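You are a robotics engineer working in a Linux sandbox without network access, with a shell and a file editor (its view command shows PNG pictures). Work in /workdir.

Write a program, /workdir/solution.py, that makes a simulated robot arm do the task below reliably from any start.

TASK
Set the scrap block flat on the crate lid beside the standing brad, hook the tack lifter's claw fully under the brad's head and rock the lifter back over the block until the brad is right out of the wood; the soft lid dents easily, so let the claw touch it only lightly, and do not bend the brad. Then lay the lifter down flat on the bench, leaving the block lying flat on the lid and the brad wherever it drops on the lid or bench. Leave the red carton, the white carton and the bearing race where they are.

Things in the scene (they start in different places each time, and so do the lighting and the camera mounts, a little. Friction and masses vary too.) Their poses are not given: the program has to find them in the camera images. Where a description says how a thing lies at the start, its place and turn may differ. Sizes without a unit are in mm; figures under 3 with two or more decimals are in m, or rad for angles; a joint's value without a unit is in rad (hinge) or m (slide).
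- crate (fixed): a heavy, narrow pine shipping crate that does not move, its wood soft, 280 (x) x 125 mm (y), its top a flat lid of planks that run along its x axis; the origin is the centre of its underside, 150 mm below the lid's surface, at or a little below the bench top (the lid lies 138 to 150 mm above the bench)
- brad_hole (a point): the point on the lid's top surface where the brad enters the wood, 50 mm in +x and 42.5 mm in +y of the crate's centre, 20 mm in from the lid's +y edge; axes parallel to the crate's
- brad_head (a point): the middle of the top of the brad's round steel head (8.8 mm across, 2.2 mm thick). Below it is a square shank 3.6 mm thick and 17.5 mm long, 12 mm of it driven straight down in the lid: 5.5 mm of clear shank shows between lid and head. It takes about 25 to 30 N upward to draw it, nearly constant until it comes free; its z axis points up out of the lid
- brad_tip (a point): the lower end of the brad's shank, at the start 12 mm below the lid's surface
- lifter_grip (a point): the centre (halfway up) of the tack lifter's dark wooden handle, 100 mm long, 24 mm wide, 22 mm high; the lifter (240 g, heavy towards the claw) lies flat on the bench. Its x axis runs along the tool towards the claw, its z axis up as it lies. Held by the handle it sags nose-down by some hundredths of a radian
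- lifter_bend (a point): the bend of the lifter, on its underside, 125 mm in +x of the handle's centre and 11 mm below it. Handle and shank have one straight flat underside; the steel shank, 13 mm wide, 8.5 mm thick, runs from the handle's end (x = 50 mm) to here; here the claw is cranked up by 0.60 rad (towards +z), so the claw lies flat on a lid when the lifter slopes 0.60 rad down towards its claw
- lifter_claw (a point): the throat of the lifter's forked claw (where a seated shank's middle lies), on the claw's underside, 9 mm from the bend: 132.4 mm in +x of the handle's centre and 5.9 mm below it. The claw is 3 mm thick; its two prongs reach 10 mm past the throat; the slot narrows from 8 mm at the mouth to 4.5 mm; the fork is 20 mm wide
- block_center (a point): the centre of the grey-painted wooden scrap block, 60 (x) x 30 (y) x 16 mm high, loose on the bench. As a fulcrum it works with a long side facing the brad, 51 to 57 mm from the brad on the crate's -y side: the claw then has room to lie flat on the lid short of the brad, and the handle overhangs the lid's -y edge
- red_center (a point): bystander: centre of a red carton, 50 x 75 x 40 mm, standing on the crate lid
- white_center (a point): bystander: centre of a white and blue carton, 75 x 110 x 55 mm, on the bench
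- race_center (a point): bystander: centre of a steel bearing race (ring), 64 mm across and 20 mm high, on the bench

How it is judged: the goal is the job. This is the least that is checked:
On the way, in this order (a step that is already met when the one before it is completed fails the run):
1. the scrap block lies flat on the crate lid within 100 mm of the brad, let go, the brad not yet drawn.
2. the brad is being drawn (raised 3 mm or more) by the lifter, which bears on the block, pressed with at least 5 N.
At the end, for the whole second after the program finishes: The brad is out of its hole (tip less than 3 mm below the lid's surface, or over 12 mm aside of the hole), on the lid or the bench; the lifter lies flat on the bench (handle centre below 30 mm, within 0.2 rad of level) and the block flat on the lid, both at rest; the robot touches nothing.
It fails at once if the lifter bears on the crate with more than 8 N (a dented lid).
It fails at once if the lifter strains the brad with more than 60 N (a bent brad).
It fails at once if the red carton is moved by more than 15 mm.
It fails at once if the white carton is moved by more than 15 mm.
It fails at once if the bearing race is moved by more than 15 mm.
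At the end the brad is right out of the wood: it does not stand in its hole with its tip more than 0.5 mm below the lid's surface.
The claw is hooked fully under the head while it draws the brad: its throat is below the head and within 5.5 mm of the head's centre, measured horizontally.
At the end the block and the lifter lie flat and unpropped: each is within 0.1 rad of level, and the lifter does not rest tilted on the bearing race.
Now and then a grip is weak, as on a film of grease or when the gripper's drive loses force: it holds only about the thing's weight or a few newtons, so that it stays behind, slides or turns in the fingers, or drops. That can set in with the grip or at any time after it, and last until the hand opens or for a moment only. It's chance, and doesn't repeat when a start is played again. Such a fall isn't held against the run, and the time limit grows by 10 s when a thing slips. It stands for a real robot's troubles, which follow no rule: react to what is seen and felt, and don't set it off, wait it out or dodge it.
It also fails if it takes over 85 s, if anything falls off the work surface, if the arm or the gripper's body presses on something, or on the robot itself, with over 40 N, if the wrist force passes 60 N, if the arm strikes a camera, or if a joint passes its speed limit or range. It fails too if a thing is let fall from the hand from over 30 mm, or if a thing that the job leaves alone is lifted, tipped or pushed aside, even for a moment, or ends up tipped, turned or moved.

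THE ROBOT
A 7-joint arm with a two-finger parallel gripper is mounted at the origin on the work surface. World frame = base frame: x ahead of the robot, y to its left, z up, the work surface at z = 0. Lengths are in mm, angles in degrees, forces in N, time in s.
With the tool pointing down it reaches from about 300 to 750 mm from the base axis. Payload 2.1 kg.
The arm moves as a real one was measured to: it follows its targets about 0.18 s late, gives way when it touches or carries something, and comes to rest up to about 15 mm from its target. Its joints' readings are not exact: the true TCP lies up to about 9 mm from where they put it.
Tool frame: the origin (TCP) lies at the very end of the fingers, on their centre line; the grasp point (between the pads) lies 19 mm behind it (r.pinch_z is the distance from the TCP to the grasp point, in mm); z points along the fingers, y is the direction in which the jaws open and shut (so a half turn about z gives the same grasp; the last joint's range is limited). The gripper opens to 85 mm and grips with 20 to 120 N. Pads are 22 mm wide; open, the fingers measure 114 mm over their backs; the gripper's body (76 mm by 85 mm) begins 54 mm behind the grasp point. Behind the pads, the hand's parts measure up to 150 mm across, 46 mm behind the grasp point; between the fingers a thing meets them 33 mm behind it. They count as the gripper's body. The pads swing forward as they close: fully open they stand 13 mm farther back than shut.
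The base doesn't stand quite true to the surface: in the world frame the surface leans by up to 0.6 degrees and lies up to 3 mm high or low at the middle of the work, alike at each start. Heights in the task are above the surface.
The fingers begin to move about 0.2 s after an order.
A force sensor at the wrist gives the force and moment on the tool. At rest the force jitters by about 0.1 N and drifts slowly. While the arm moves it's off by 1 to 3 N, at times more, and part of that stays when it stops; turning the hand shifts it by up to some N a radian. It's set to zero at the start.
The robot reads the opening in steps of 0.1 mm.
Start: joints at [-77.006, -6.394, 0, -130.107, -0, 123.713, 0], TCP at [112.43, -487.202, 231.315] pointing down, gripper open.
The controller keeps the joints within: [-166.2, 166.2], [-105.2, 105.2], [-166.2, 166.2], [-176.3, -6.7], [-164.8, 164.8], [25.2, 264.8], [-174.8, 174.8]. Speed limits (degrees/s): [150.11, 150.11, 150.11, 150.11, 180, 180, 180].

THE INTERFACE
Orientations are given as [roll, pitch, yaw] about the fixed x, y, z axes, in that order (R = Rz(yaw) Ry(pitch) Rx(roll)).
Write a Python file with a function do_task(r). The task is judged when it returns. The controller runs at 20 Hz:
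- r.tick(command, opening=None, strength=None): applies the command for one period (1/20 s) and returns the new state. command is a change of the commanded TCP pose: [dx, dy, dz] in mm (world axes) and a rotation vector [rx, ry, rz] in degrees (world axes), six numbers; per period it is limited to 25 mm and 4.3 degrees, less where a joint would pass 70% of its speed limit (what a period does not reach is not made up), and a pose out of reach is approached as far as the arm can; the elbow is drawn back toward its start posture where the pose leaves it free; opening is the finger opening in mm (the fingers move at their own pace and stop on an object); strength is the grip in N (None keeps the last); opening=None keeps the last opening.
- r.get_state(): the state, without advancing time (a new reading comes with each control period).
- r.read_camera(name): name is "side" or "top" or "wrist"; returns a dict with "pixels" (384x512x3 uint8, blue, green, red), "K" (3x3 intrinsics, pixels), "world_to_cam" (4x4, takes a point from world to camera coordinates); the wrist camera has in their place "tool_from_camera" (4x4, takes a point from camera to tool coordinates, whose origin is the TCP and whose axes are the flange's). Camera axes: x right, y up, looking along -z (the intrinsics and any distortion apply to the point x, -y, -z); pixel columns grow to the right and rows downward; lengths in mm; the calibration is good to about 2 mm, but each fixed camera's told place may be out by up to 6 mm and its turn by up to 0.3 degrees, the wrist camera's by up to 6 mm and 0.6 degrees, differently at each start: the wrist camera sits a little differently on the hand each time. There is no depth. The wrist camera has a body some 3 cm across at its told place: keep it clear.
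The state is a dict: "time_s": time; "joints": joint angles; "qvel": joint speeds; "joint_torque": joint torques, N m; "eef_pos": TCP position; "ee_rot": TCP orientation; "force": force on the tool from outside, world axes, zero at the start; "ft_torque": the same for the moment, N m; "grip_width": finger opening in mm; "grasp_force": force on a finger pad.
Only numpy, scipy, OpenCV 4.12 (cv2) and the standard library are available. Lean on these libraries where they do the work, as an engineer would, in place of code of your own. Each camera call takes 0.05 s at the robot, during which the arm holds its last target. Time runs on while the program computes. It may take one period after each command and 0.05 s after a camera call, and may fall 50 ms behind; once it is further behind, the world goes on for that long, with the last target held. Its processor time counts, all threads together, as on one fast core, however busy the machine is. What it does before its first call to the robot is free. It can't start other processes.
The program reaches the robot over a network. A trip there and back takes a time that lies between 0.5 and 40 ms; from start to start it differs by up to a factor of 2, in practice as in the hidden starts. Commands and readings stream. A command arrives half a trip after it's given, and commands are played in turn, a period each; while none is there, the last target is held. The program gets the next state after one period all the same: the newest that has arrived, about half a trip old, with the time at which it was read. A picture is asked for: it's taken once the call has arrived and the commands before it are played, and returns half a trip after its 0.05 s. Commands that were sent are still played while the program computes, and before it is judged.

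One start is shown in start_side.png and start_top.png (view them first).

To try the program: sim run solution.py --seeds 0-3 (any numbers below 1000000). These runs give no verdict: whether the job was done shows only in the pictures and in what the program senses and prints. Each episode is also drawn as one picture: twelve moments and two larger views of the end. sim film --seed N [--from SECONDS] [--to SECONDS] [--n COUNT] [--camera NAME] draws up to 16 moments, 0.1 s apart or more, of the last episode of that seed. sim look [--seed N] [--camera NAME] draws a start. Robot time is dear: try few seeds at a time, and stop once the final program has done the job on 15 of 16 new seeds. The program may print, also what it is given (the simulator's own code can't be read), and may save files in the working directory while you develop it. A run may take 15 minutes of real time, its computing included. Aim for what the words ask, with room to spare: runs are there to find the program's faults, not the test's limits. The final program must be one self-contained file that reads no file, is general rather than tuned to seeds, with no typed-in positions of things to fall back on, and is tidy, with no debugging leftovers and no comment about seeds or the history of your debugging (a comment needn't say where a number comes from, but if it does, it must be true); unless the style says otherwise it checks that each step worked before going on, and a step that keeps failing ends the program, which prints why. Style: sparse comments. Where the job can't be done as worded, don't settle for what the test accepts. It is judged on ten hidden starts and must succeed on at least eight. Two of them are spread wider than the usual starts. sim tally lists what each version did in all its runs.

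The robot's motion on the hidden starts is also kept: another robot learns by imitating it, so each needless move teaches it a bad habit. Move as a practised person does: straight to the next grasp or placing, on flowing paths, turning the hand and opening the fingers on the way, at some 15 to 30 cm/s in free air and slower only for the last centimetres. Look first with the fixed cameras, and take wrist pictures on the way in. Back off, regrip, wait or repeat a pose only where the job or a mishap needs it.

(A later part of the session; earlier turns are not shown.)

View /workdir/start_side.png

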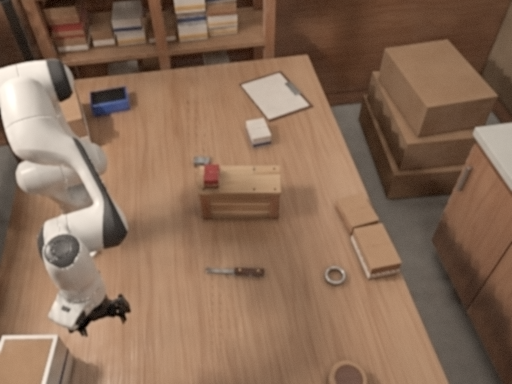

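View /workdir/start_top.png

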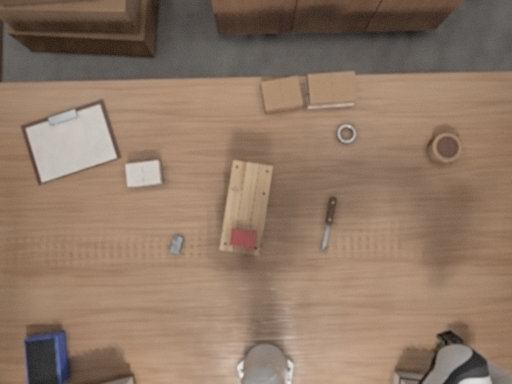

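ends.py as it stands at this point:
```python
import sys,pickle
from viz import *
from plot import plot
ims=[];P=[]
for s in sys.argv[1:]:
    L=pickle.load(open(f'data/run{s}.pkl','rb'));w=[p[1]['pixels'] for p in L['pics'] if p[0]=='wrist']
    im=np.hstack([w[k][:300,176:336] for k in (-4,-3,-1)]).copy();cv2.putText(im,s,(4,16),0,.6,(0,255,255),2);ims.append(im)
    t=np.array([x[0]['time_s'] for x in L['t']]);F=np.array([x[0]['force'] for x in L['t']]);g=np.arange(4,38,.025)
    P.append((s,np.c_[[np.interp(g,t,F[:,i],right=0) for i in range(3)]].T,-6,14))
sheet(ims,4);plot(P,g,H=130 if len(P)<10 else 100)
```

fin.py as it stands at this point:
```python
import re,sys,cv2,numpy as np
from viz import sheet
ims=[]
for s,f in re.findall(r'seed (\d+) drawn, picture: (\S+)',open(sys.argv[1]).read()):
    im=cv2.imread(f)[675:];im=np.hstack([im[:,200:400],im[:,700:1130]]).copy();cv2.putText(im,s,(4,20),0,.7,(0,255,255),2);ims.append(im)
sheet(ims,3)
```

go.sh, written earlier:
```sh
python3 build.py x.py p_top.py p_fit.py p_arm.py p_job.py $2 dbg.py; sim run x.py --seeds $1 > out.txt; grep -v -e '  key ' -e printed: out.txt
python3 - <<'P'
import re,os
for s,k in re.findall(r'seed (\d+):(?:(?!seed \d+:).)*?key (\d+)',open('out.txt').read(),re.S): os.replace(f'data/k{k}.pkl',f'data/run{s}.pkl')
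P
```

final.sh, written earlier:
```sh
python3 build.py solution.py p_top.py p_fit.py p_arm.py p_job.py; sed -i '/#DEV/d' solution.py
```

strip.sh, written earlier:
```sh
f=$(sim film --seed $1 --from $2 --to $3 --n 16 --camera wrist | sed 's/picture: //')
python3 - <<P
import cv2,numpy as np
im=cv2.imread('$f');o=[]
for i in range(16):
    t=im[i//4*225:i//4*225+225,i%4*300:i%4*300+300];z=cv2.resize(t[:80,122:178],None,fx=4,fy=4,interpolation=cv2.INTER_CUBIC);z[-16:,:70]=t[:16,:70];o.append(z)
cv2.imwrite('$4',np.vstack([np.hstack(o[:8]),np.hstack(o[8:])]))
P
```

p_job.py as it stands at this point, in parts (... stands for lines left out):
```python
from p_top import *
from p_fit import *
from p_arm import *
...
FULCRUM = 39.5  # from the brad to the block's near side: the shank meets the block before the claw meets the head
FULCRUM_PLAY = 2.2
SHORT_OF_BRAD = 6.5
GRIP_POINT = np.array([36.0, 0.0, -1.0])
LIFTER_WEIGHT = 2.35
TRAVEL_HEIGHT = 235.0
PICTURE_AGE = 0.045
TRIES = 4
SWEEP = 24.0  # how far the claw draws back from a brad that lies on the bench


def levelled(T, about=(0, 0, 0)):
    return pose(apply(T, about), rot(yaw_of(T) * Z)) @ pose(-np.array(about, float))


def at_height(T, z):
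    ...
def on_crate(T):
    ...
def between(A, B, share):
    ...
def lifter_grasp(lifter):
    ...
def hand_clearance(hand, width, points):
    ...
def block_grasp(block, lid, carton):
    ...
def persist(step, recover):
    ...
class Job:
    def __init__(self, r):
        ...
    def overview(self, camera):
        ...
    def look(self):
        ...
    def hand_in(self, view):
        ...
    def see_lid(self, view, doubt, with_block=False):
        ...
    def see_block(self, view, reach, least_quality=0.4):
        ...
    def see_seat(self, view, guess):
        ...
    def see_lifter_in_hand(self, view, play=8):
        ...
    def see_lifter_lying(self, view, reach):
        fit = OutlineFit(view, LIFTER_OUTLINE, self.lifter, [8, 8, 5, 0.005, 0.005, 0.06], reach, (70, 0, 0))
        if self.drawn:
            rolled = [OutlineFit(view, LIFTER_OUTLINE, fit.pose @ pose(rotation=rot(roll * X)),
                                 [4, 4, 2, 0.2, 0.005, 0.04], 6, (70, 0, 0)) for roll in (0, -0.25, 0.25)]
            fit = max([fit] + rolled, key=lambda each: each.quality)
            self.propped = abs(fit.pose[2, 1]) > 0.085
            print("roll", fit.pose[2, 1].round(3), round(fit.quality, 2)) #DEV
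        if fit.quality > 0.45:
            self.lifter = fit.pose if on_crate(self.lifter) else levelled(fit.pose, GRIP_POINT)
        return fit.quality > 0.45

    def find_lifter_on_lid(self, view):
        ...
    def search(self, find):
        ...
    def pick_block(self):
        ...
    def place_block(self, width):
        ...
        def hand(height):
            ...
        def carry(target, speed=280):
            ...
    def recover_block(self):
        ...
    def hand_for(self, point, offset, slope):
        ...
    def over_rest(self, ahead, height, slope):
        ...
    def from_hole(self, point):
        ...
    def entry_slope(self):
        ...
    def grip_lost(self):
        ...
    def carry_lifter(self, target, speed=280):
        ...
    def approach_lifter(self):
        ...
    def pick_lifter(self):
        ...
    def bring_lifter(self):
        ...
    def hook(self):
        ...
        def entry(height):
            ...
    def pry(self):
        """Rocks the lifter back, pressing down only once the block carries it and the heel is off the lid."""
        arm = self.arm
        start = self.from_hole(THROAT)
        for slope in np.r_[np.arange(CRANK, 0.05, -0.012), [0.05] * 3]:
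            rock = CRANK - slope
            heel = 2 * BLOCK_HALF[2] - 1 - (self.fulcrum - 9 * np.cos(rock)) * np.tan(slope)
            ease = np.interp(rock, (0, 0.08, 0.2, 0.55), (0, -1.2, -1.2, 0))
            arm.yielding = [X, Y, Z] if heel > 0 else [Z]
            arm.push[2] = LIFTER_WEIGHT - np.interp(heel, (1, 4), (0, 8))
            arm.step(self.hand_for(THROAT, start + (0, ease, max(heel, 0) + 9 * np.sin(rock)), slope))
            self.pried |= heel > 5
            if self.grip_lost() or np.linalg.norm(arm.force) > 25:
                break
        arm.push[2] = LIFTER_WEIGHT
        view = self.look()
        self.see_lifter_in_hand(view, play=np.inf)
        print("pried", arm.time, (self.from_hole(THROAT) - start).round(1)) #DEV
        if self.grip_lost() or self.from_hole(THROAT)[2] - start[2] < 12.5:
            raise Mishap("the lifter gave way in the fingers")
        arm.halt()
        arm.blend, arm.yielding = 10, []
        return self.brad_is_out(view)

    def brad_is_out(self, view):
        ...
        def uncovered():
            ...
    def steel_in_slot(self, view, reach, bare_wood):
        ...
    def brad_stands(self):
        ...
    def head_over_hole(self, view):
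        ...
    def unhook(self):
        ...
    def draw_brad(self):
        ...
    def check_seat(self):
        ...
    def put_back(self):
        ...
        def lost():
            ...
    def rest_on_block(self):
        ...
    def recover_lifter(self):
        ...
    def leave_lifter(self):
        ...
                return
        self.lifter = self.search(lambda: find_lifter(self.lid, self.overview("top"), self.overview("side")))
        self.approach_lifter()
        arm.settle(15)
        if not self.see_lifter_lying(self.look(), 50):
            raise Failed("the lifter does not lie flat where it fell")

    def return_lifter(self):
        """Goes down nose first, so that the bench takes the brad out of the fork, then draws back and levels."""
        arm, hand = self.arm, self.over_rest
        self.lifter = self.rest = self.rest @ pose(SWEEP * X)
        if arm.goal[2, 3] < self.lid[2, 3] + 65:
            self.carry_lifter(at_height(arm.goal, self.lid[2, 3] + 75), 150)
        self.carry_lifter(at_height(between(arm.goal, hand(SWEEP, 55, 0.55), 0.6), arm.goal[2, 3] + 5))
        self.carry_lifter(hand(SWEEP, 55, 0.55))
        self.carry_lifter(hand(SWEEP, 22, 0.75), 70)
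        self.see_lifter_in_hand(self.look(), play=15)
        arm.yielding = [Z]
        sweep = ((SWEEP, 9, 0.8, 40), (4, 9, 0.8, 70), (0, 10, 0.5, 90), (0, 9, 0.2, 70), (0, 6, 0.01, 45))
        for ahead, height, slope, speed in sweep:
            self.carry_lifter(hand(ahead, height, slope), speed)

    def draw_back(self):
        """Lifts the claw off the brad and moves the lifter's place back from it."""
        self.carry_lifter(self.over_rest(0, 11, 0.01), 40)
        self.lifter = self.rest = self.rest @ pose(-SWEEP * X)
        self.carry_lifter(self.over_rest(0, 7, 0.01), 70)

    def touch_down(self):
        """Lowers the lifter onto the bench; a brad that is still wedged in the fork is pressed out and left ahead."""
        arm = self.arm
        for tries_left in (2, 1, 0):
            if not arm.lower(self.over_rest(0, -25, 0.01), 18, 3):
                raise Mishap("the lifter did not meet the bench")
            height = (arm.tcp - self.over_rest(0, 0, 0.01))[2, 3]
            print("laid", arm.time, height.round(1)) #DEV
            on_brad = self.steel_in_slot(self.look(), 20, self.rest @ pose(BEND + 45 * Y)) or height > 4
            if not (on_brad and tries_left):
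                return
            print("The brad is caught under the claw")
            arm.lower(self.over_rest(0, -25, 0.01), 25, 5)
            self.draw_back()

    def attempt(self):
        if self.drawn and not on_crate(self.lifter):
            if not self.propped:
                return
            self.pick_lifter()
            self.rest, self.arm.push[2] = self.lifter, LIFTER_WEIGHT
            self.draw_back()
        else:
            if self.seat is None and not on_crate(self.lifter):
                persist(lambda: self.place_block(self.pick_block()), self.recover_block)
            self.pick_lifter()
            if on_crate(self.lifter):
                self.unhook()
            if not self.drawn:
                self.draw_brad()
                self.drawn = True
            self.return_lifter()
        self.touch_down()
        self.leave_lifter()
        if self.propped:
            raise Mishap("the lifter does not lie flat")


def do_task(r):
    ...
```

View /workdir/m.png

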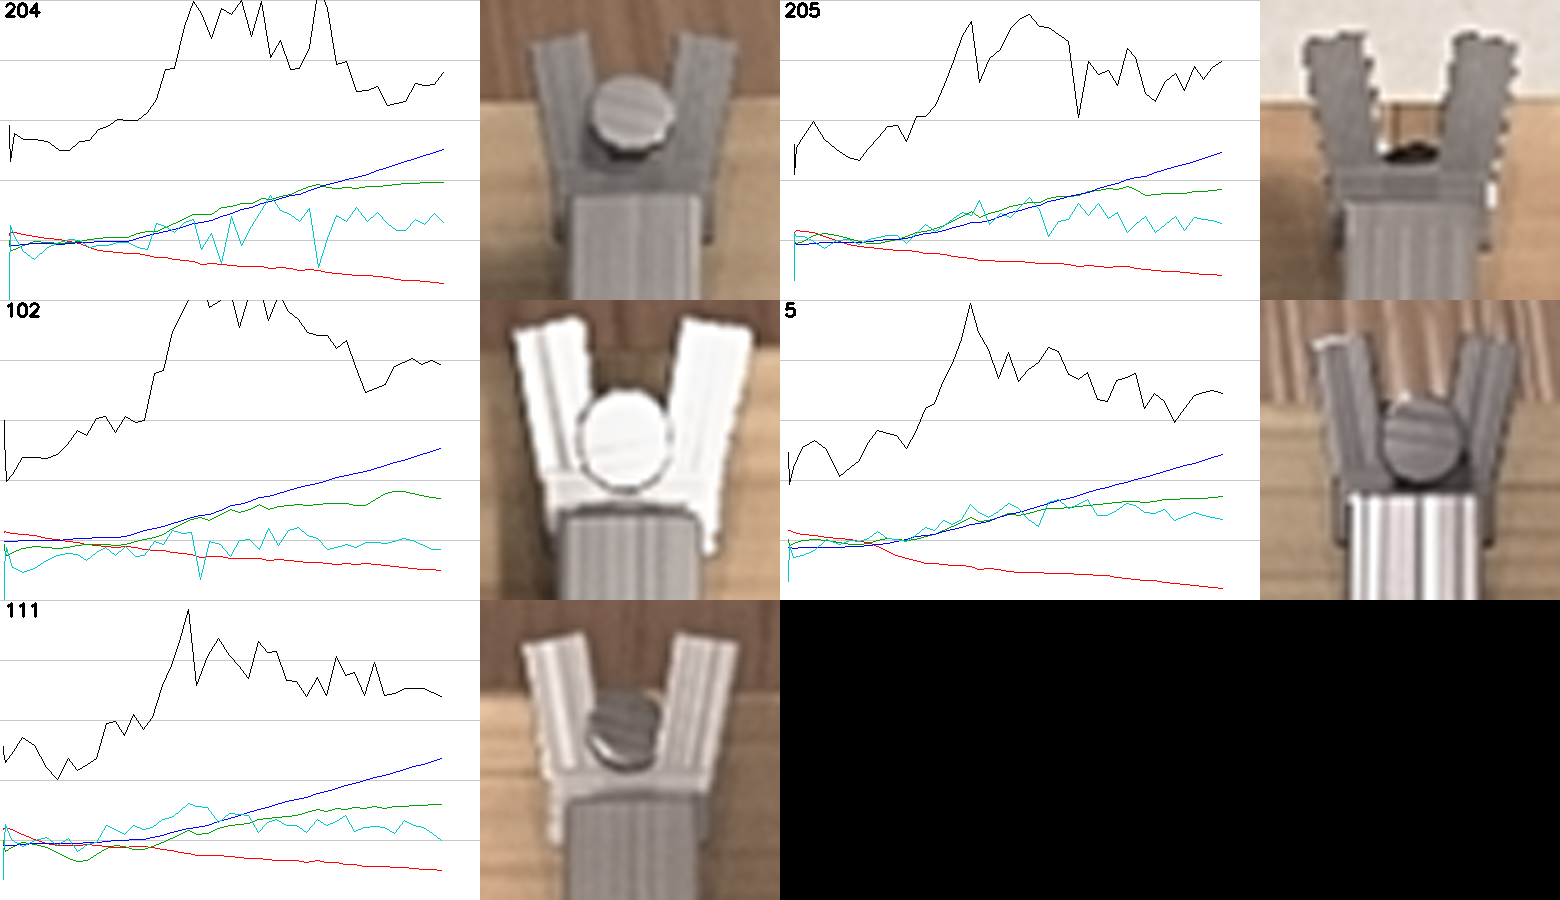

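```bash
cd /workdir && cp p_job.py p_job_v21.py && python3 - <<'P'
s=open('p_job.py').read()
def rep(a,b):
    global s
    assert s.count(a)==1,a
    s=s.replace(a,b)
rep('''        start = self.from_hole(THROAT)
''','''        start, steer = self.from_hole(THROAT), np.zeros(2)
''')
rep('''            ease = np.interp(rock, (0, 0.08, 0.2, 0.55), (0, -1.2, -1.2, 0))
''','''            ease = np.interp(rock, (0, 0.06, 0.2, 0.5), (0, -2.2, -2.2, 0.5))  # rocking will drive the throat home again
            if heel < 1:
                steer += 0.12 * np.clip((0, ease) - self.from_hole(THROAT)[:2], -1, 1)
''')
rep("start + (0, ease, max(heel, 0) + 9 * np.sin(rock))","np.r_[steer + (0, ease), start[2] + max(heel, 0) + 9 * np.sin(rock)]")
open('p_job.py','w').write(s)
P
bash go.sh 204,205,111,3 | grep -v held; python3 load.py 204 205 111 3
```

View /workdir/m.png

```text
seed 204: ran (31.8 s, 0.68 s of it while the program computed)
  peaks (forces smoothed over 0.04 s; joint_speed as a share of its limit): {'wrist_N': 6.88, 'joint_speed': 0.43}
    block z by touch 7.2
    seat -1.1 39.9 -0.013 0.73
    touch 19.275 [ 0.  -6.1 -1. ]
    seated 21.4917 14.5 [ 0.2 -0.1 -0.8] [ 0.   0.  -1.3] [-0.1 -3.   2.8]
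    pried 23.95 [-3.   3.  17.6]
    slot 0.06 0.36
    stands [np.float64(0.15625), np.float64(0.1875), np.float64(0.15625), np.float64(0.0), np.float64(0.21875)]
    laid 29.15 -1.0
    slot 0.42 0.46
    roll 0.035 1.0
    The brad is out and the lifter lies on the bench
seed 205: ran (38.66 s, 0.57 s of it while the program computed)
  peaks (forces smoothed over 0.04 s; joint_speed as a share of its limit): {'wrist_N': 10.15, 'joint_speed': 0.43}
    block z by touch 8.2
    seat -0.8 39.3 -0.003 0.66
    touch 20.5083 [ 0.2 -7.2 -1.4]
    seated 22.725 14.5 [ 0.3  0.2 -0.5] [ 0.   0.  -3.1] [-0.2 -1.8  1.7]
    pried 25.1833 [-2.9  0.5 16.5]
    slot 0.08 0.38
    stands [np.float64(0.15625), np.float64(0.15625), np.float64(0.15625), np.float64(0.0), np.float64(0.0)]
    laid 30.625 -1.2
    slot 0.13 0.41
    The brad is caught under the claw
    laid 33.2917 -0.8
    slot 0.08 0.41
    The brad is caught under the claw
    laid 36.0083 -0.2
    slot 0.09 0.43
    roll 0.015 0.93
    The brad is out and the lifter lies on the bench
seed 111: ran (32.58 s, 0.6 s of it while the program computed)
  peaks (forces smoothed over 0.04 s; joint_speed as a share of its limit): {'wrist_N': 7.58, 'joint_speed': 0.43}
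    block z by touch 7.9
    seat -1.0 39.2 -0.011 0.7
    touch 19.9917 [ 0.1 -6.8 -0.3]
    seated 22.2 14.5 [ 0.5 -0.2 -0.7] [ 0.   0.  -2.3] [-0.3 -1.8  1. ]
    pried 24.6667 [-3.2  1.  17.4]
    slot 0.1 0.39
    stands [np.float64(0.1875), np.float64(0.15625), np.float64(0.15625), np.float64(0.15625), np.float64(0.0)]
    laid 29.8917 -1.2
    slot 0.37 0.33
    roll 0.0 0.96
    The brad is out and the lifter lies on the bench
seed 3: ran (35.48 s, 0.68 s of it while the program computed)
  peaks (forces smoothed over 0.04 s; joint_speed as a share of its limit): {'wrist_N': 12.57, 'joint_speed': 0.43}
    block z by touch 10.6
    seat -0.0 40.8 -0.017 0.72
    Mishap: the grip on the lifter gave way
    touch 22.7583 [ 0.  -6.4 -0.6]
    seated 24.9667 14.5 [0.1 0.4 0.1] [ 0.   0.  -0.9] [-0.  -3.2  2.6]
    pried 27.425 [-2.8  1.3 17.2]
    slot 0.09 0.39
    stands [np.float64(0.1875), np.float64(0.1875), np.float64(0.1875), np.float64(0.0), np.float64(0.03125)]
    laid 32.875 -1.0
    slot 0.4 0.43
    roll 0.048 1.0
    The brad is out and the lifter lies on the bench
seed 3 drawn, picture: /workdir/pics/film_104_3.png
seed 111 drawn, picture: /workdir/pics/film_104_111.png
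seed 204 drawn, picture: /workdir/pics/film_104_204.png
seed 205 drawn, picture: /workdir/pics/film_104_205.png
4 run
```

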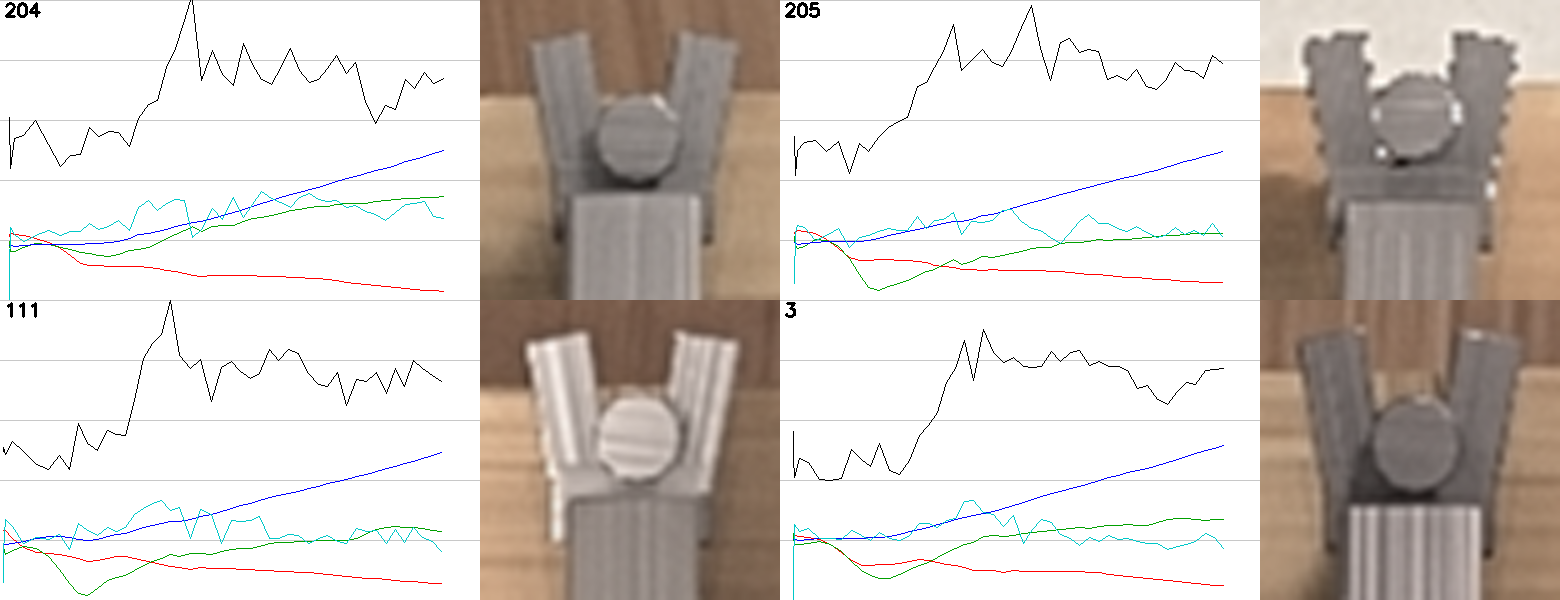

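```bash
cd /workdir && bash strip.sh 205 22.7 25.3 s1.png; bash strip.sh 205 28 37 s2.png; python3 -c "
import cv2,numpy as np
cv2.imwrite('s1.png',np.vstack([cv2.imread('s1.png'),cv2.imread('s2.png')]))"
cat > real.py <<'P'
import pickle,sys
from p_job import *
for s in sys.argv[1:]:
    L=pickle.load(open(f'data/run{s}.pkl','rb'));F=L['fits'];n=next(d for d in F if d['who']=='head_over_hole')['n']
    l0=[d for d in F if d['n']==n-2 and d['who']=='see_lid'][0];d=[d for d in F if d['n']==n-1][0];d0=[d for d in F if d['n']==n-2][0]
    v=View(d['px'],d['K'],d['cam']);f=OutlineFit(v,NAIL_OUTLINE,l0['pose'],[3,3,1,.004,.004,.01],12,HOLE_ON_LID);g=OutlineFit(v,l0['outline'][32:],l0['pose'],[3,3,1,.004,.004,.01],12,HOLE_ON_LID)
    print(s,[(apply(inv(l)@d['pose'],THROAT)-HOLE_ON_LID).round(1) for l in (l0['pose'],f.pose,g.pose)],f.quality,g.quality)
    p0=L['pics'][n-2];held=inv(kinematics(np.radians(p0[3]['joints']))[0])@d0['pose']
    for x in [x for x in L['t'] if p0[3]['time_s']<x[0]['time_s']<p0[3]['time_s']+2.4][::4]:
        T=kinematics(np.radians(x[0]['joints']))[0];Lf=inv(l0['pose'])@T@held;Lp=inv(l0['pose'])@x[3]@held
        print('  ',(apply(Lf,THROAT)-HOLE_ON_LID).round(1),(apply(Lp,THROAT)-HOLE_ON_LID).round(1),(apply(Lf,GRIP_POINT)-apply(Lp,GRIP_POINT)).round(1),difference(Lf,Lp)[3:].round(3))
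P
python3 real.py 204 205 111 3
```

View /workdir/s1.png

```text
204 [array([-2.7,  2.9, 16.4]), array([-0.4,  2.1, 16.9]), array([-0.3,  2.6, 17.1])] 0.7 0.588957055214724
   [ 0.2 -0.1 -0.9] [ 0.2 -0.2 -0.9] [-0.   0.1  0. ] [ 0. -0.  0.]
   [ 0.2 -0.4 -0.9] [-0.  -0.4 -0.8] [ 0.3  0.  -0.1] [ 0.     0.003 -0.002]
   [-0.8 -0.5 -0.8] [-0.2 -2.4 -0.4] [-0.5  1.3 -1.2] [0.011 0.002 0.   ]
   [-1.5 -0.9 -0.5] [-0.2 -3.2  0. ] [-1.1  1.7 -1.3] [0.01  0.001 0.002]
   [-1.5 -0.4  1.1] [ 0.2 -3.6  0.7] [-1.5  2.7 -0.5] [0.012 0.002 0.003]
   [-1.8  0.5  2.6] [ 0.4 -3.8  2.7] [-1.8  4.  -0.8] [0.008 0.002 0.004]
   [-2.   0.8  4.1] [ 0.4 -3.4  4.8] [-2.1  3.9 -1.4] [0.009 0.003 0.002]
   [-2.   1.3  6. ] [ 0.4 -3.   6.8] [-2.4  3.9 -1.7] [ 0.009  0.003 -0.   ]
   [-2.1  1.7  8. ] [ 0.4 -2.6  8.8] [-2.7  4.  -1.7] [ 0.009  0.001 -0.003]
   [-2.3  2.   9.7] [ 0.4 -2.1 10.8] [-2.8  3.9 -1.8] [ 0.007 -0.001 -0.   ]
   [-2.5  2.1 11.5] [ 0.4 -1.7 12.7] [-2.9  3.7 -1.9] [0.008 0.001 0.   ]
   [-2.7  2.3 13.5] [ 0.4 -1.3 14.6] [-3.   3.5 -2. ] [0.009 0.002 0.002]
205 [array([-2.5,  0.6, 15.7]), array([-0.5,  0.2, 16.7]), array([-0.4,  0.8, 16.9])] 0.65 0.5828220858895705
   [ 0.3  0.2 -0.5] [ 0.3  0.2 -0.5] [-0.  0.  0.] [0. 0. 0.]
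   [ 0.5 -0.4 -0.7] [ 0.  -0.4 -0.4] [ 0.5  0.  -0.2] [ 0.     0.003 -0.002]
   [-1.  -1.  -0.3] [-0.2 -2.4 -0. ] [-0.6  0.9 -1.1] [0.01  0.003 0.   ]
   [-1.1 -2.6  0.7] [-0.3 -3.2  0.4] [-0.6  0.1 -0.6] [0.011 0.002 0.   ]
   [-1.3 -1.8  2.1] [ 0.1 -3.4  1.2] [-1.2  1.2  0.1] [0.009 0.001 0.002]
   [-1.6 -1.3  3.1] [ 0.3 -3.2  3.3] [-1.5  1.7 -0.7] [0.006 0.002 0.004]
   [-1.7 -0.9  4.8] [ 0.3 -2.9  5.4] [-1.7  1.7 -1.4] [0.009 0.003 0.002]
   [-1.7 -0.4  6.6] [ 0.3 -2.4  7.4] [-1.9  1.7 -1.6] [ 0.009  0.003 -0.   ]
   [-1.8 -0.1  8.3] [ 0.3 -2.   9.4] [-2.2  1.6 -1.9] [ 0.009  0.003 -0.001]
   [-2.   0.  10.1] [ 0.3 -1.6 11.3] [-2.5  1.4 -2.1] [ 0.008  0.    -0.001]
   [-2.2  0.2 11.7] [ 0.3 -1.2 13.2] [-2.5  1.2 -2.4] [ 0.009  0.    -0.   ]
   [-2.3  0.3 13.4] [ 0.3 -0.7 15.1] [-2.6  0.9 -2.5] [0.009 0.001 0.001]
111 [array([-2.6,  0.9, 16.4]), array([-0.6,  1. , 17.7]), array([-0.6,  1.2, 18. ])] 0.6666666666666666 0.5153374233128835
   [ 0.5 -0.2 -0.7] [ 0.5 -0.3 -0.7] [0.  0.1 0. ] [ 0. -0.  0.]
   [-0.4 -0.4 -0.2] [ 0.  -0.4 -0.6] [-0.5 -0.1  0.3] [ 0.002  0.002 -0.003]
   [-0.9 -2.4  0.4] [-0.3 -2.3 -0.2] [-0.6 -0.7 -0.2] [ 0.01   0.002 -0.   ]
   [-1.  -2.3  0.6] [-0.  -3.   0.2] [-0.9  0.3 -0.4] [0.01  0.001 0.001]
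   [-1.2 -1.4  2. ] [ 0.4 -2.9  1.1] [-1.4  1.1  0.4] [0.007 0.    0.002]
   [-1.5 -0.9  3.1] [ 0.5 -2.8  3.1] [-1.6  1.7 -0.5] [0.005 0.002 0.004]
   [-1.6 -0.6  4.8] [ 0.5 -2.4  5.2] [-1.9  1.5 -1.3] [0.009 0.004 0.   ]
   [-1.7 -0.4  6.5] [ 0.5 -2.   7.2] [-2.1  1.4 -1.5] [ 0.008  0.003 -0.   ]
   [-1.8 -0.1  8.2] [ 0.5 -1.6  9.2] [-2.3  1.2 -1.9] [ 0.009  0.003 -0.001]
   [-2.  -0.   9.8] [ 0.5 -1.1 11.1] [-2.5  0.9 -2.2] [ 0.01   0.002 -0.   ]
   [-2.2  0.6 11.4] [ 0.5 -0.7 13. ] [-2.5  1.1 -2.6] [0.011 0.001 0.001]
   [-2.3  0.7 13.1] [ 0.5 -0.3 14.9] [-2.7  0.8 -2.6] [0.009 0.001 0.002]
3 [array([-2.6,  1.6, 17. ]), array([ 0.2,  1.3, 17.5]), array([-0.1,  1.2, 17.7])] 0.55 0.5521472392638037
   [0.1 0.4 0.1] [0.1 0.3 0.1] [-0.   0.1  0. ] [-0.  0.  0.]
   [ 0.2 -0.2  0.1] [ 0.  -0.4  0.2] [ 0.  -0.  -0.4] [ 0.004  0.003 -0.004]
   [-1.1 -1.2  0.3] [-0.1 -2.5  0.6] [-0.9  0.8 -1.2] [0.011 0.002 0.   ]
   [-1.4 -2.2  0.5] [ 0.  -3.3  1. ] [-1.1  0.6 -1.3] [0.01  0.002 0.002]
   [-1.2 -1.2  2.1] [ 0.4 -3.6  1.5] [-1.2  1.9 -0.3] [0.011 0.003 0.003]
   [-1.6 -0.3  3.8] [ 0.8 -3.6  3.3] [-1.8  3.  -0.2] [0.008 0.003 0.005]
   [-1.8  0.2  5.3] [ 0.8 -3.2  5.4] [-2.2  3.2 -0.9] [0.008 0.001 0.003]
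   [-1.8  0.5  7.2] [ 0.8 -2.8  7.5] [-2.5  3.  -1.1] [ 0.008 -0.     0.   ]
   [-1.8  0.7  9. ] [ 0.8 -2.4  9.6] [-2.6  2.9 -1.3] [ 0.008 -0.    -0.001]
   [-2.   0.8 10.8] [ 0.8 -2.  11.6] [-2.9  2.6 -1.6] [ 0.008  0.001 -0.002]
   [-2.2  1.  12.5] [ 0.8 -1.6 13.6] [-3.   2.4 -2. ] [ 0.009  0.002 -0.001]
   [-2.4  1.1 14.4] [ 0.8 -1.1 15.5] [-3.2  2.1 -2. ] [ 0.009  0.001 -0.001]
```

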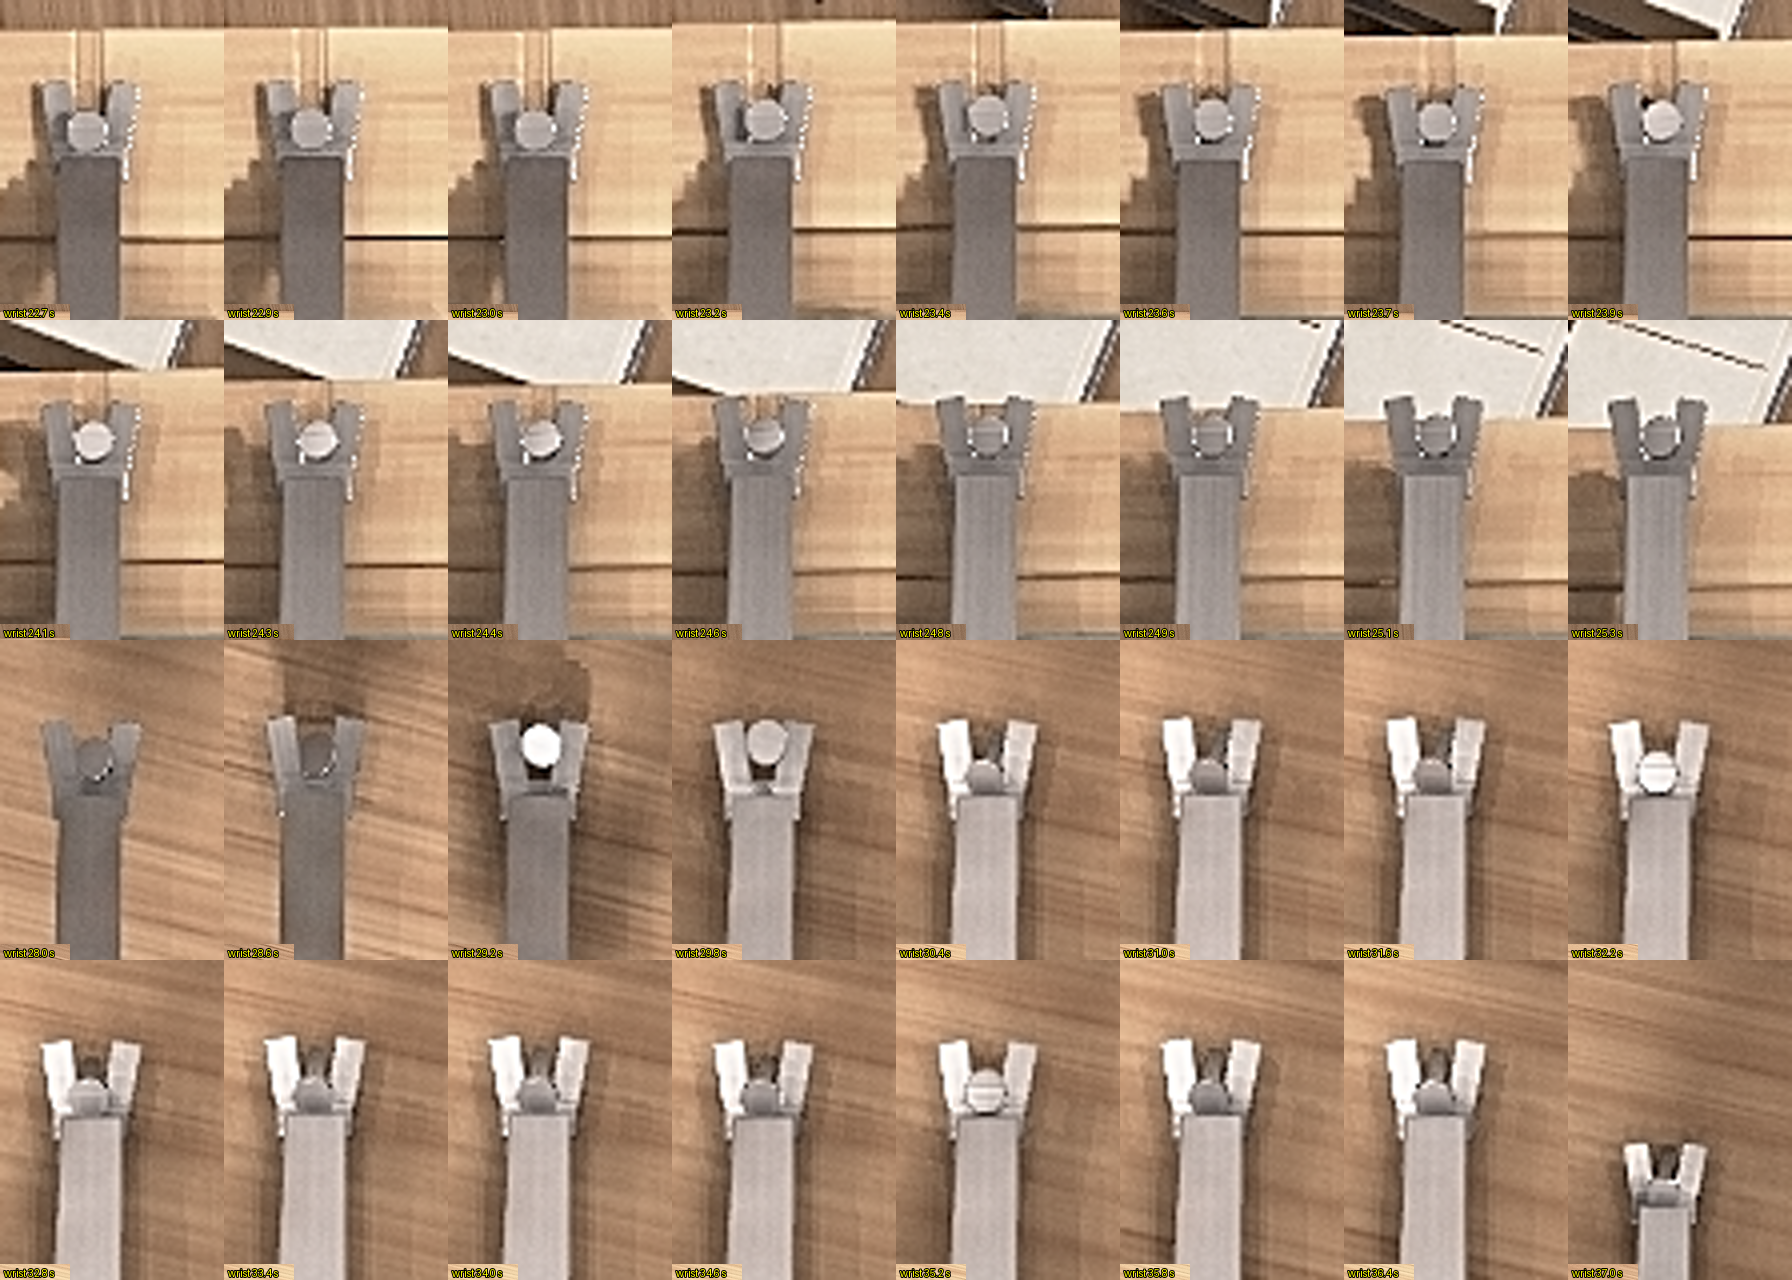

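```bash
cd /workdir && python3 - <<'P'
s=open('p_job.py').read()
def rep(a,b):
    global s
    assert s.count(a)==1,a
    s=s.replace(a,b)
def span(a,b,new):
    global s
    i=s.index(a);j=s.index(b,i);s=s[:i]+new+s[j:]
rep("SWEEP = 24.0  # how far the claw draws back from a brad that lies on the bench","SWEEP = 32.0  # how far the claw draws back to leave the brad on the bench")
rep('''            fit = max([fit] + rolled, key=lambda each: each.quality)
            self.propped = abs(fit.pose[2, 1]) > 0.085
''','''            fit = max([fit] + rolled, key=lambda each: each.quality - 0.3 * abs(each.pose[2, 1]))
            self.propped = abs(fit.pose[2, 1]) > 0.09 and fit.quality > 0.45
''')
rep("(0, -2.2, -2.2, 0.5))  # rocking will drive the throat home again","(0, -2, -2, 0.5))  # rocking drives the throat home again")
rep("- start[2] < 12.5","- start[2] < 12")
span("    def return_lifter(","    def attempt",'''    def return_lifter(self):
        arm, hand = self.arm, self.over_rest
        self.lifter = self.rest = self.rest @ pose(SWEEP * X)
        if arm.goal[2, 3] < self.lid[2, 3] + 65:
            self.carry_lifter(at_height(arm.goal, self.lid[2, 3] + 75), 150)
        self.carry_lifter(at_height(between(arm.goal, hand(SWEEP, 55, 0.55), 0.6), arm.goal[2, 3] + 5))
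        self.carry_lifter(hand(SWEEP, 55, 0.55))
        self.carry_lifter(hand(SWEEP, 22, 0.75), 70)
        self.see_lifter_in_hand(self.look(), play=15)

    def lay_down(self):
        """Dips the nose, so that the bench takes the brad out of the fork, draws back and levels; True if clear of it."""
        arm, hand = self.arm, self.over_rest
        arm.yielding = [Z]
        sweep = ((SWEEP, 9, 0.8, 40), (4, 9, 0.8, 80), (0, 10, 0.5, 90), (0, 9, 0.2, 70), (0, 6, 0.01, 45))
        for ahead, height, slope, speed in sweep:
            self.carry_lifter(hand(ahead, height, slope), speed)
        if not arm.lower(hand(0, -25, 0.01), 18, 3):
            raise Mishap("the lifter did not meet the bench")
        print("laid", arm.time, (arm.tcp - hand(0, 0, 0.01))[2, 3].round(1)) #DEV
        is_down = arm.tcp[2, 3] < hand(0, 4, 0.01)[2, 3]
        return is_down and not self.steel_in_slot(self.look(), 20, self.rest @ pose(BEND + 45 * Y))

    def lift_off_brad(self):
        self.lifter = self.rest = self.lifter @ pose(-SWEEP * X)
        self.arm.push[2] = LIFTER_WEIGHT
        self.carry_lifter(self.over_rest(SWEEP, 14, 0.2), 80)

''')
rep('''            self.rest, self.arm.push[2] = self.lifter, LIFTER_WEIGHT
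            self.draw_back()
''','''            self.lift_off_brad()
''')
rep('''        self.touch_down()
''','''        if not self.lay_down():
            print("The brad is caught in the fork")
            self.arm.lower(self.over_rest(0, -25, 0.01), 25, 5)  # presses a wedged head out of the slot
            self.lift_off_brad()
            self.lay_down()
''')
open('p_job.py','w').write(s)
open('inj.py','w').write('''#BEGIN
_ld=Job.lay_down;_n=[0]
def _l2(s):
    r=_ld(s);_n[0]+=1
    return r and _n[0]>1
Job.lay_down=_l2
_ll=Job.leave_lifter
def _l3(s):
    _ll(s)
    if _n[0]==2:s.propped=True
Job.leave_lifter=_l3
''')
P
bash go.sh 205 inj.py| grep -v held; bash strip.sh 205 28 43 s1.png; python3 ends.py 205
```

View /workdir/s1.png

```text
seed 205: ran (45.73 s, 0.86 s of it while the program computed)
  peaks (forces smoothed over 0.04 s; joint_speed as a share of its limit): {'wrist_N': 8.79, 'joint_speed': 0.43}
    block z by touch 8.4
    seat -1.2 39.3 -0.012 0.62
    touch 20.2917 [ 0.4 -7.  -1.1]
    seated 22.5083 14.5 [ 0.2  0.3 -0.6] [ 0.   0.  -2.7] [-0.4 -2.   1.7]
    pried 24.9667 [-2.6  0.6 16.6]
    slot 0.09 0.38
    stands [np.float64(0.15625), np.float64(0.15625), np.float64(0.15625), np.float64(0.0), np.float64(0.0)]
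    laid 30.4667 -1.3
    slot 0.04 0.42
    The brad is caught in the fork
    laid 35.5833 -0.9
    slot 0.41 0.41
    roll 0.001 0.99
    Mishap: the lifter does not lie flat
    roll 0.001 1.0
    roll 0.02 1.0
    roll 0.001 1.0
    laid 43.0083 -0.2
    slot 0.42 0.42
    roll 0.001 0.99
    The brad is out and the lifter lies on the bench
seed 205 drawn, picture: /workdir/pics/film_105_205.png
1 run
```

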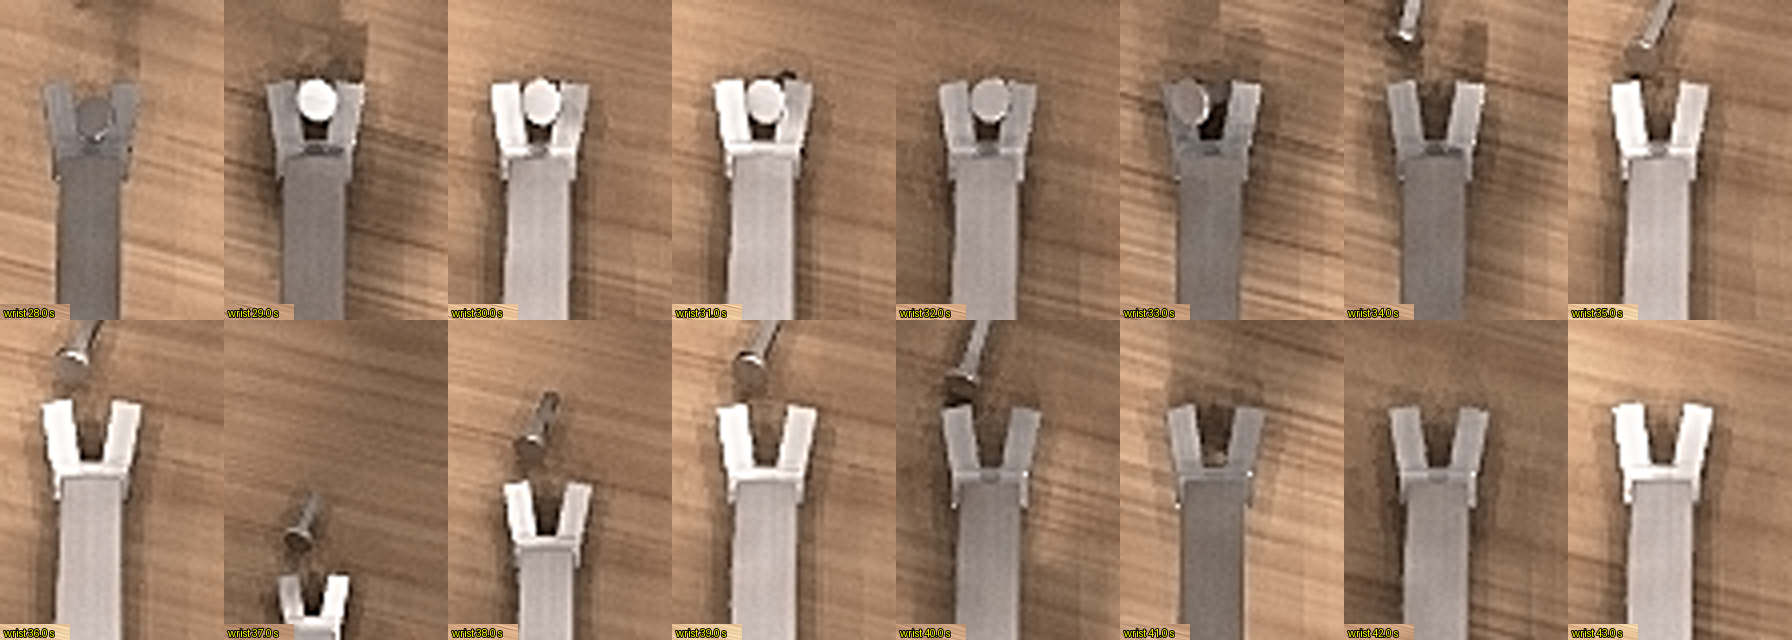

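```bash
cd /workdir && python3 - <<'P'
s=open('p_job.py').read()
s=s.replace("(4, 9, 0.8, 80)","(6, 10, 0.92, 80)").replace('''            self.lift_off_brad()
            self.lay_down()
''','''            self.lift_off_brad()
            if not self.lay_down():
                print("The brad still lies against the fork")
''')
open('p_job.py','w').write(s)
P
bash final.sh; python3 -m pyflakes solution.py 2>&1 | head; awk 'length>125' solution.py; sim run solution.py --seeds 300-307 | tee f1.txt | grep -v "drawn\|printed"; python3 fin.py f1.txt
```

View /workdir/m.png

```text
seed 300: ran (31.1 s, 0.57 s of it while the program computed)
  peaks (forces smoothed over 0.04 s; joint_speed as a share of its limit): {'wrist_N': 7.73, 'joint_speed': 0.44}
    The brad is out and the lifter lies on the bench
seed 301: ran (31.06 s, 0.53 s of it while the program computed)
  peaks (forces smoothed over 0.04 s; joint_speed as a share of its limit): {'wrist_N': 7.69, 'joint_speed': 0.48}
    The brad is out and the lifter lies on the bench
seed 302: ran (31.21 s, 0.75 s of it while the program computed)
  peaks (forces smoothed over 0.04 s; joint_speed as a share of its limit): {'wrist_N': 6.55, 'joint_speed': 0.44}
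    The brad is out and the lifter lies on the bench
seed 303: ran (32.34 s, 0.59 s of it while the program computed)
  peaks (forces smoothed over 0.04 s; joint_speed as a share of its limit): {'wrist_N': 7.18, 'joint_speed': 0.43}
    The brad is out and the lifter lies on the bench
seed 304: ran (30.84 s, 0.54 s of it while the program computed)
  peaks (forces smoothed over 0.04 s; joint_speed as a share of its limit): {'wrist_N': 8.51, 'joint_speed': 0.43}
    The brad is out and the lifter lies on the bench
seed 305: ran (31.28 s, 0.62 s of it while the program computed)
  peaks (forces smoothed over 0.04 s; joint_speed as a share of its limit): {'wrist_N': 7.86, 'joint_speed': 0.44}
    The brad is out and the lifter lies on the bench
seed 306: ran (32.14 s, 0.5 s of it while the program computed)
  peaks (forces smoothed over 0.04 s; joint_speed as a share of its limit): {'wrist_N': 7.18, 'joint_speed': 0.44}
    The brad is out and the lifter lies on the bench
seed 307: ran (33.47 s, 0.57 s of it while the program computed)
  peaks (forces smoothed over 0.04 s; joint_speed as a share of its limit): {'wrist_N': 7.42, 'joint_speed': 0.45}
    The brad is out and the lifter lies on the bench
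8 run
```

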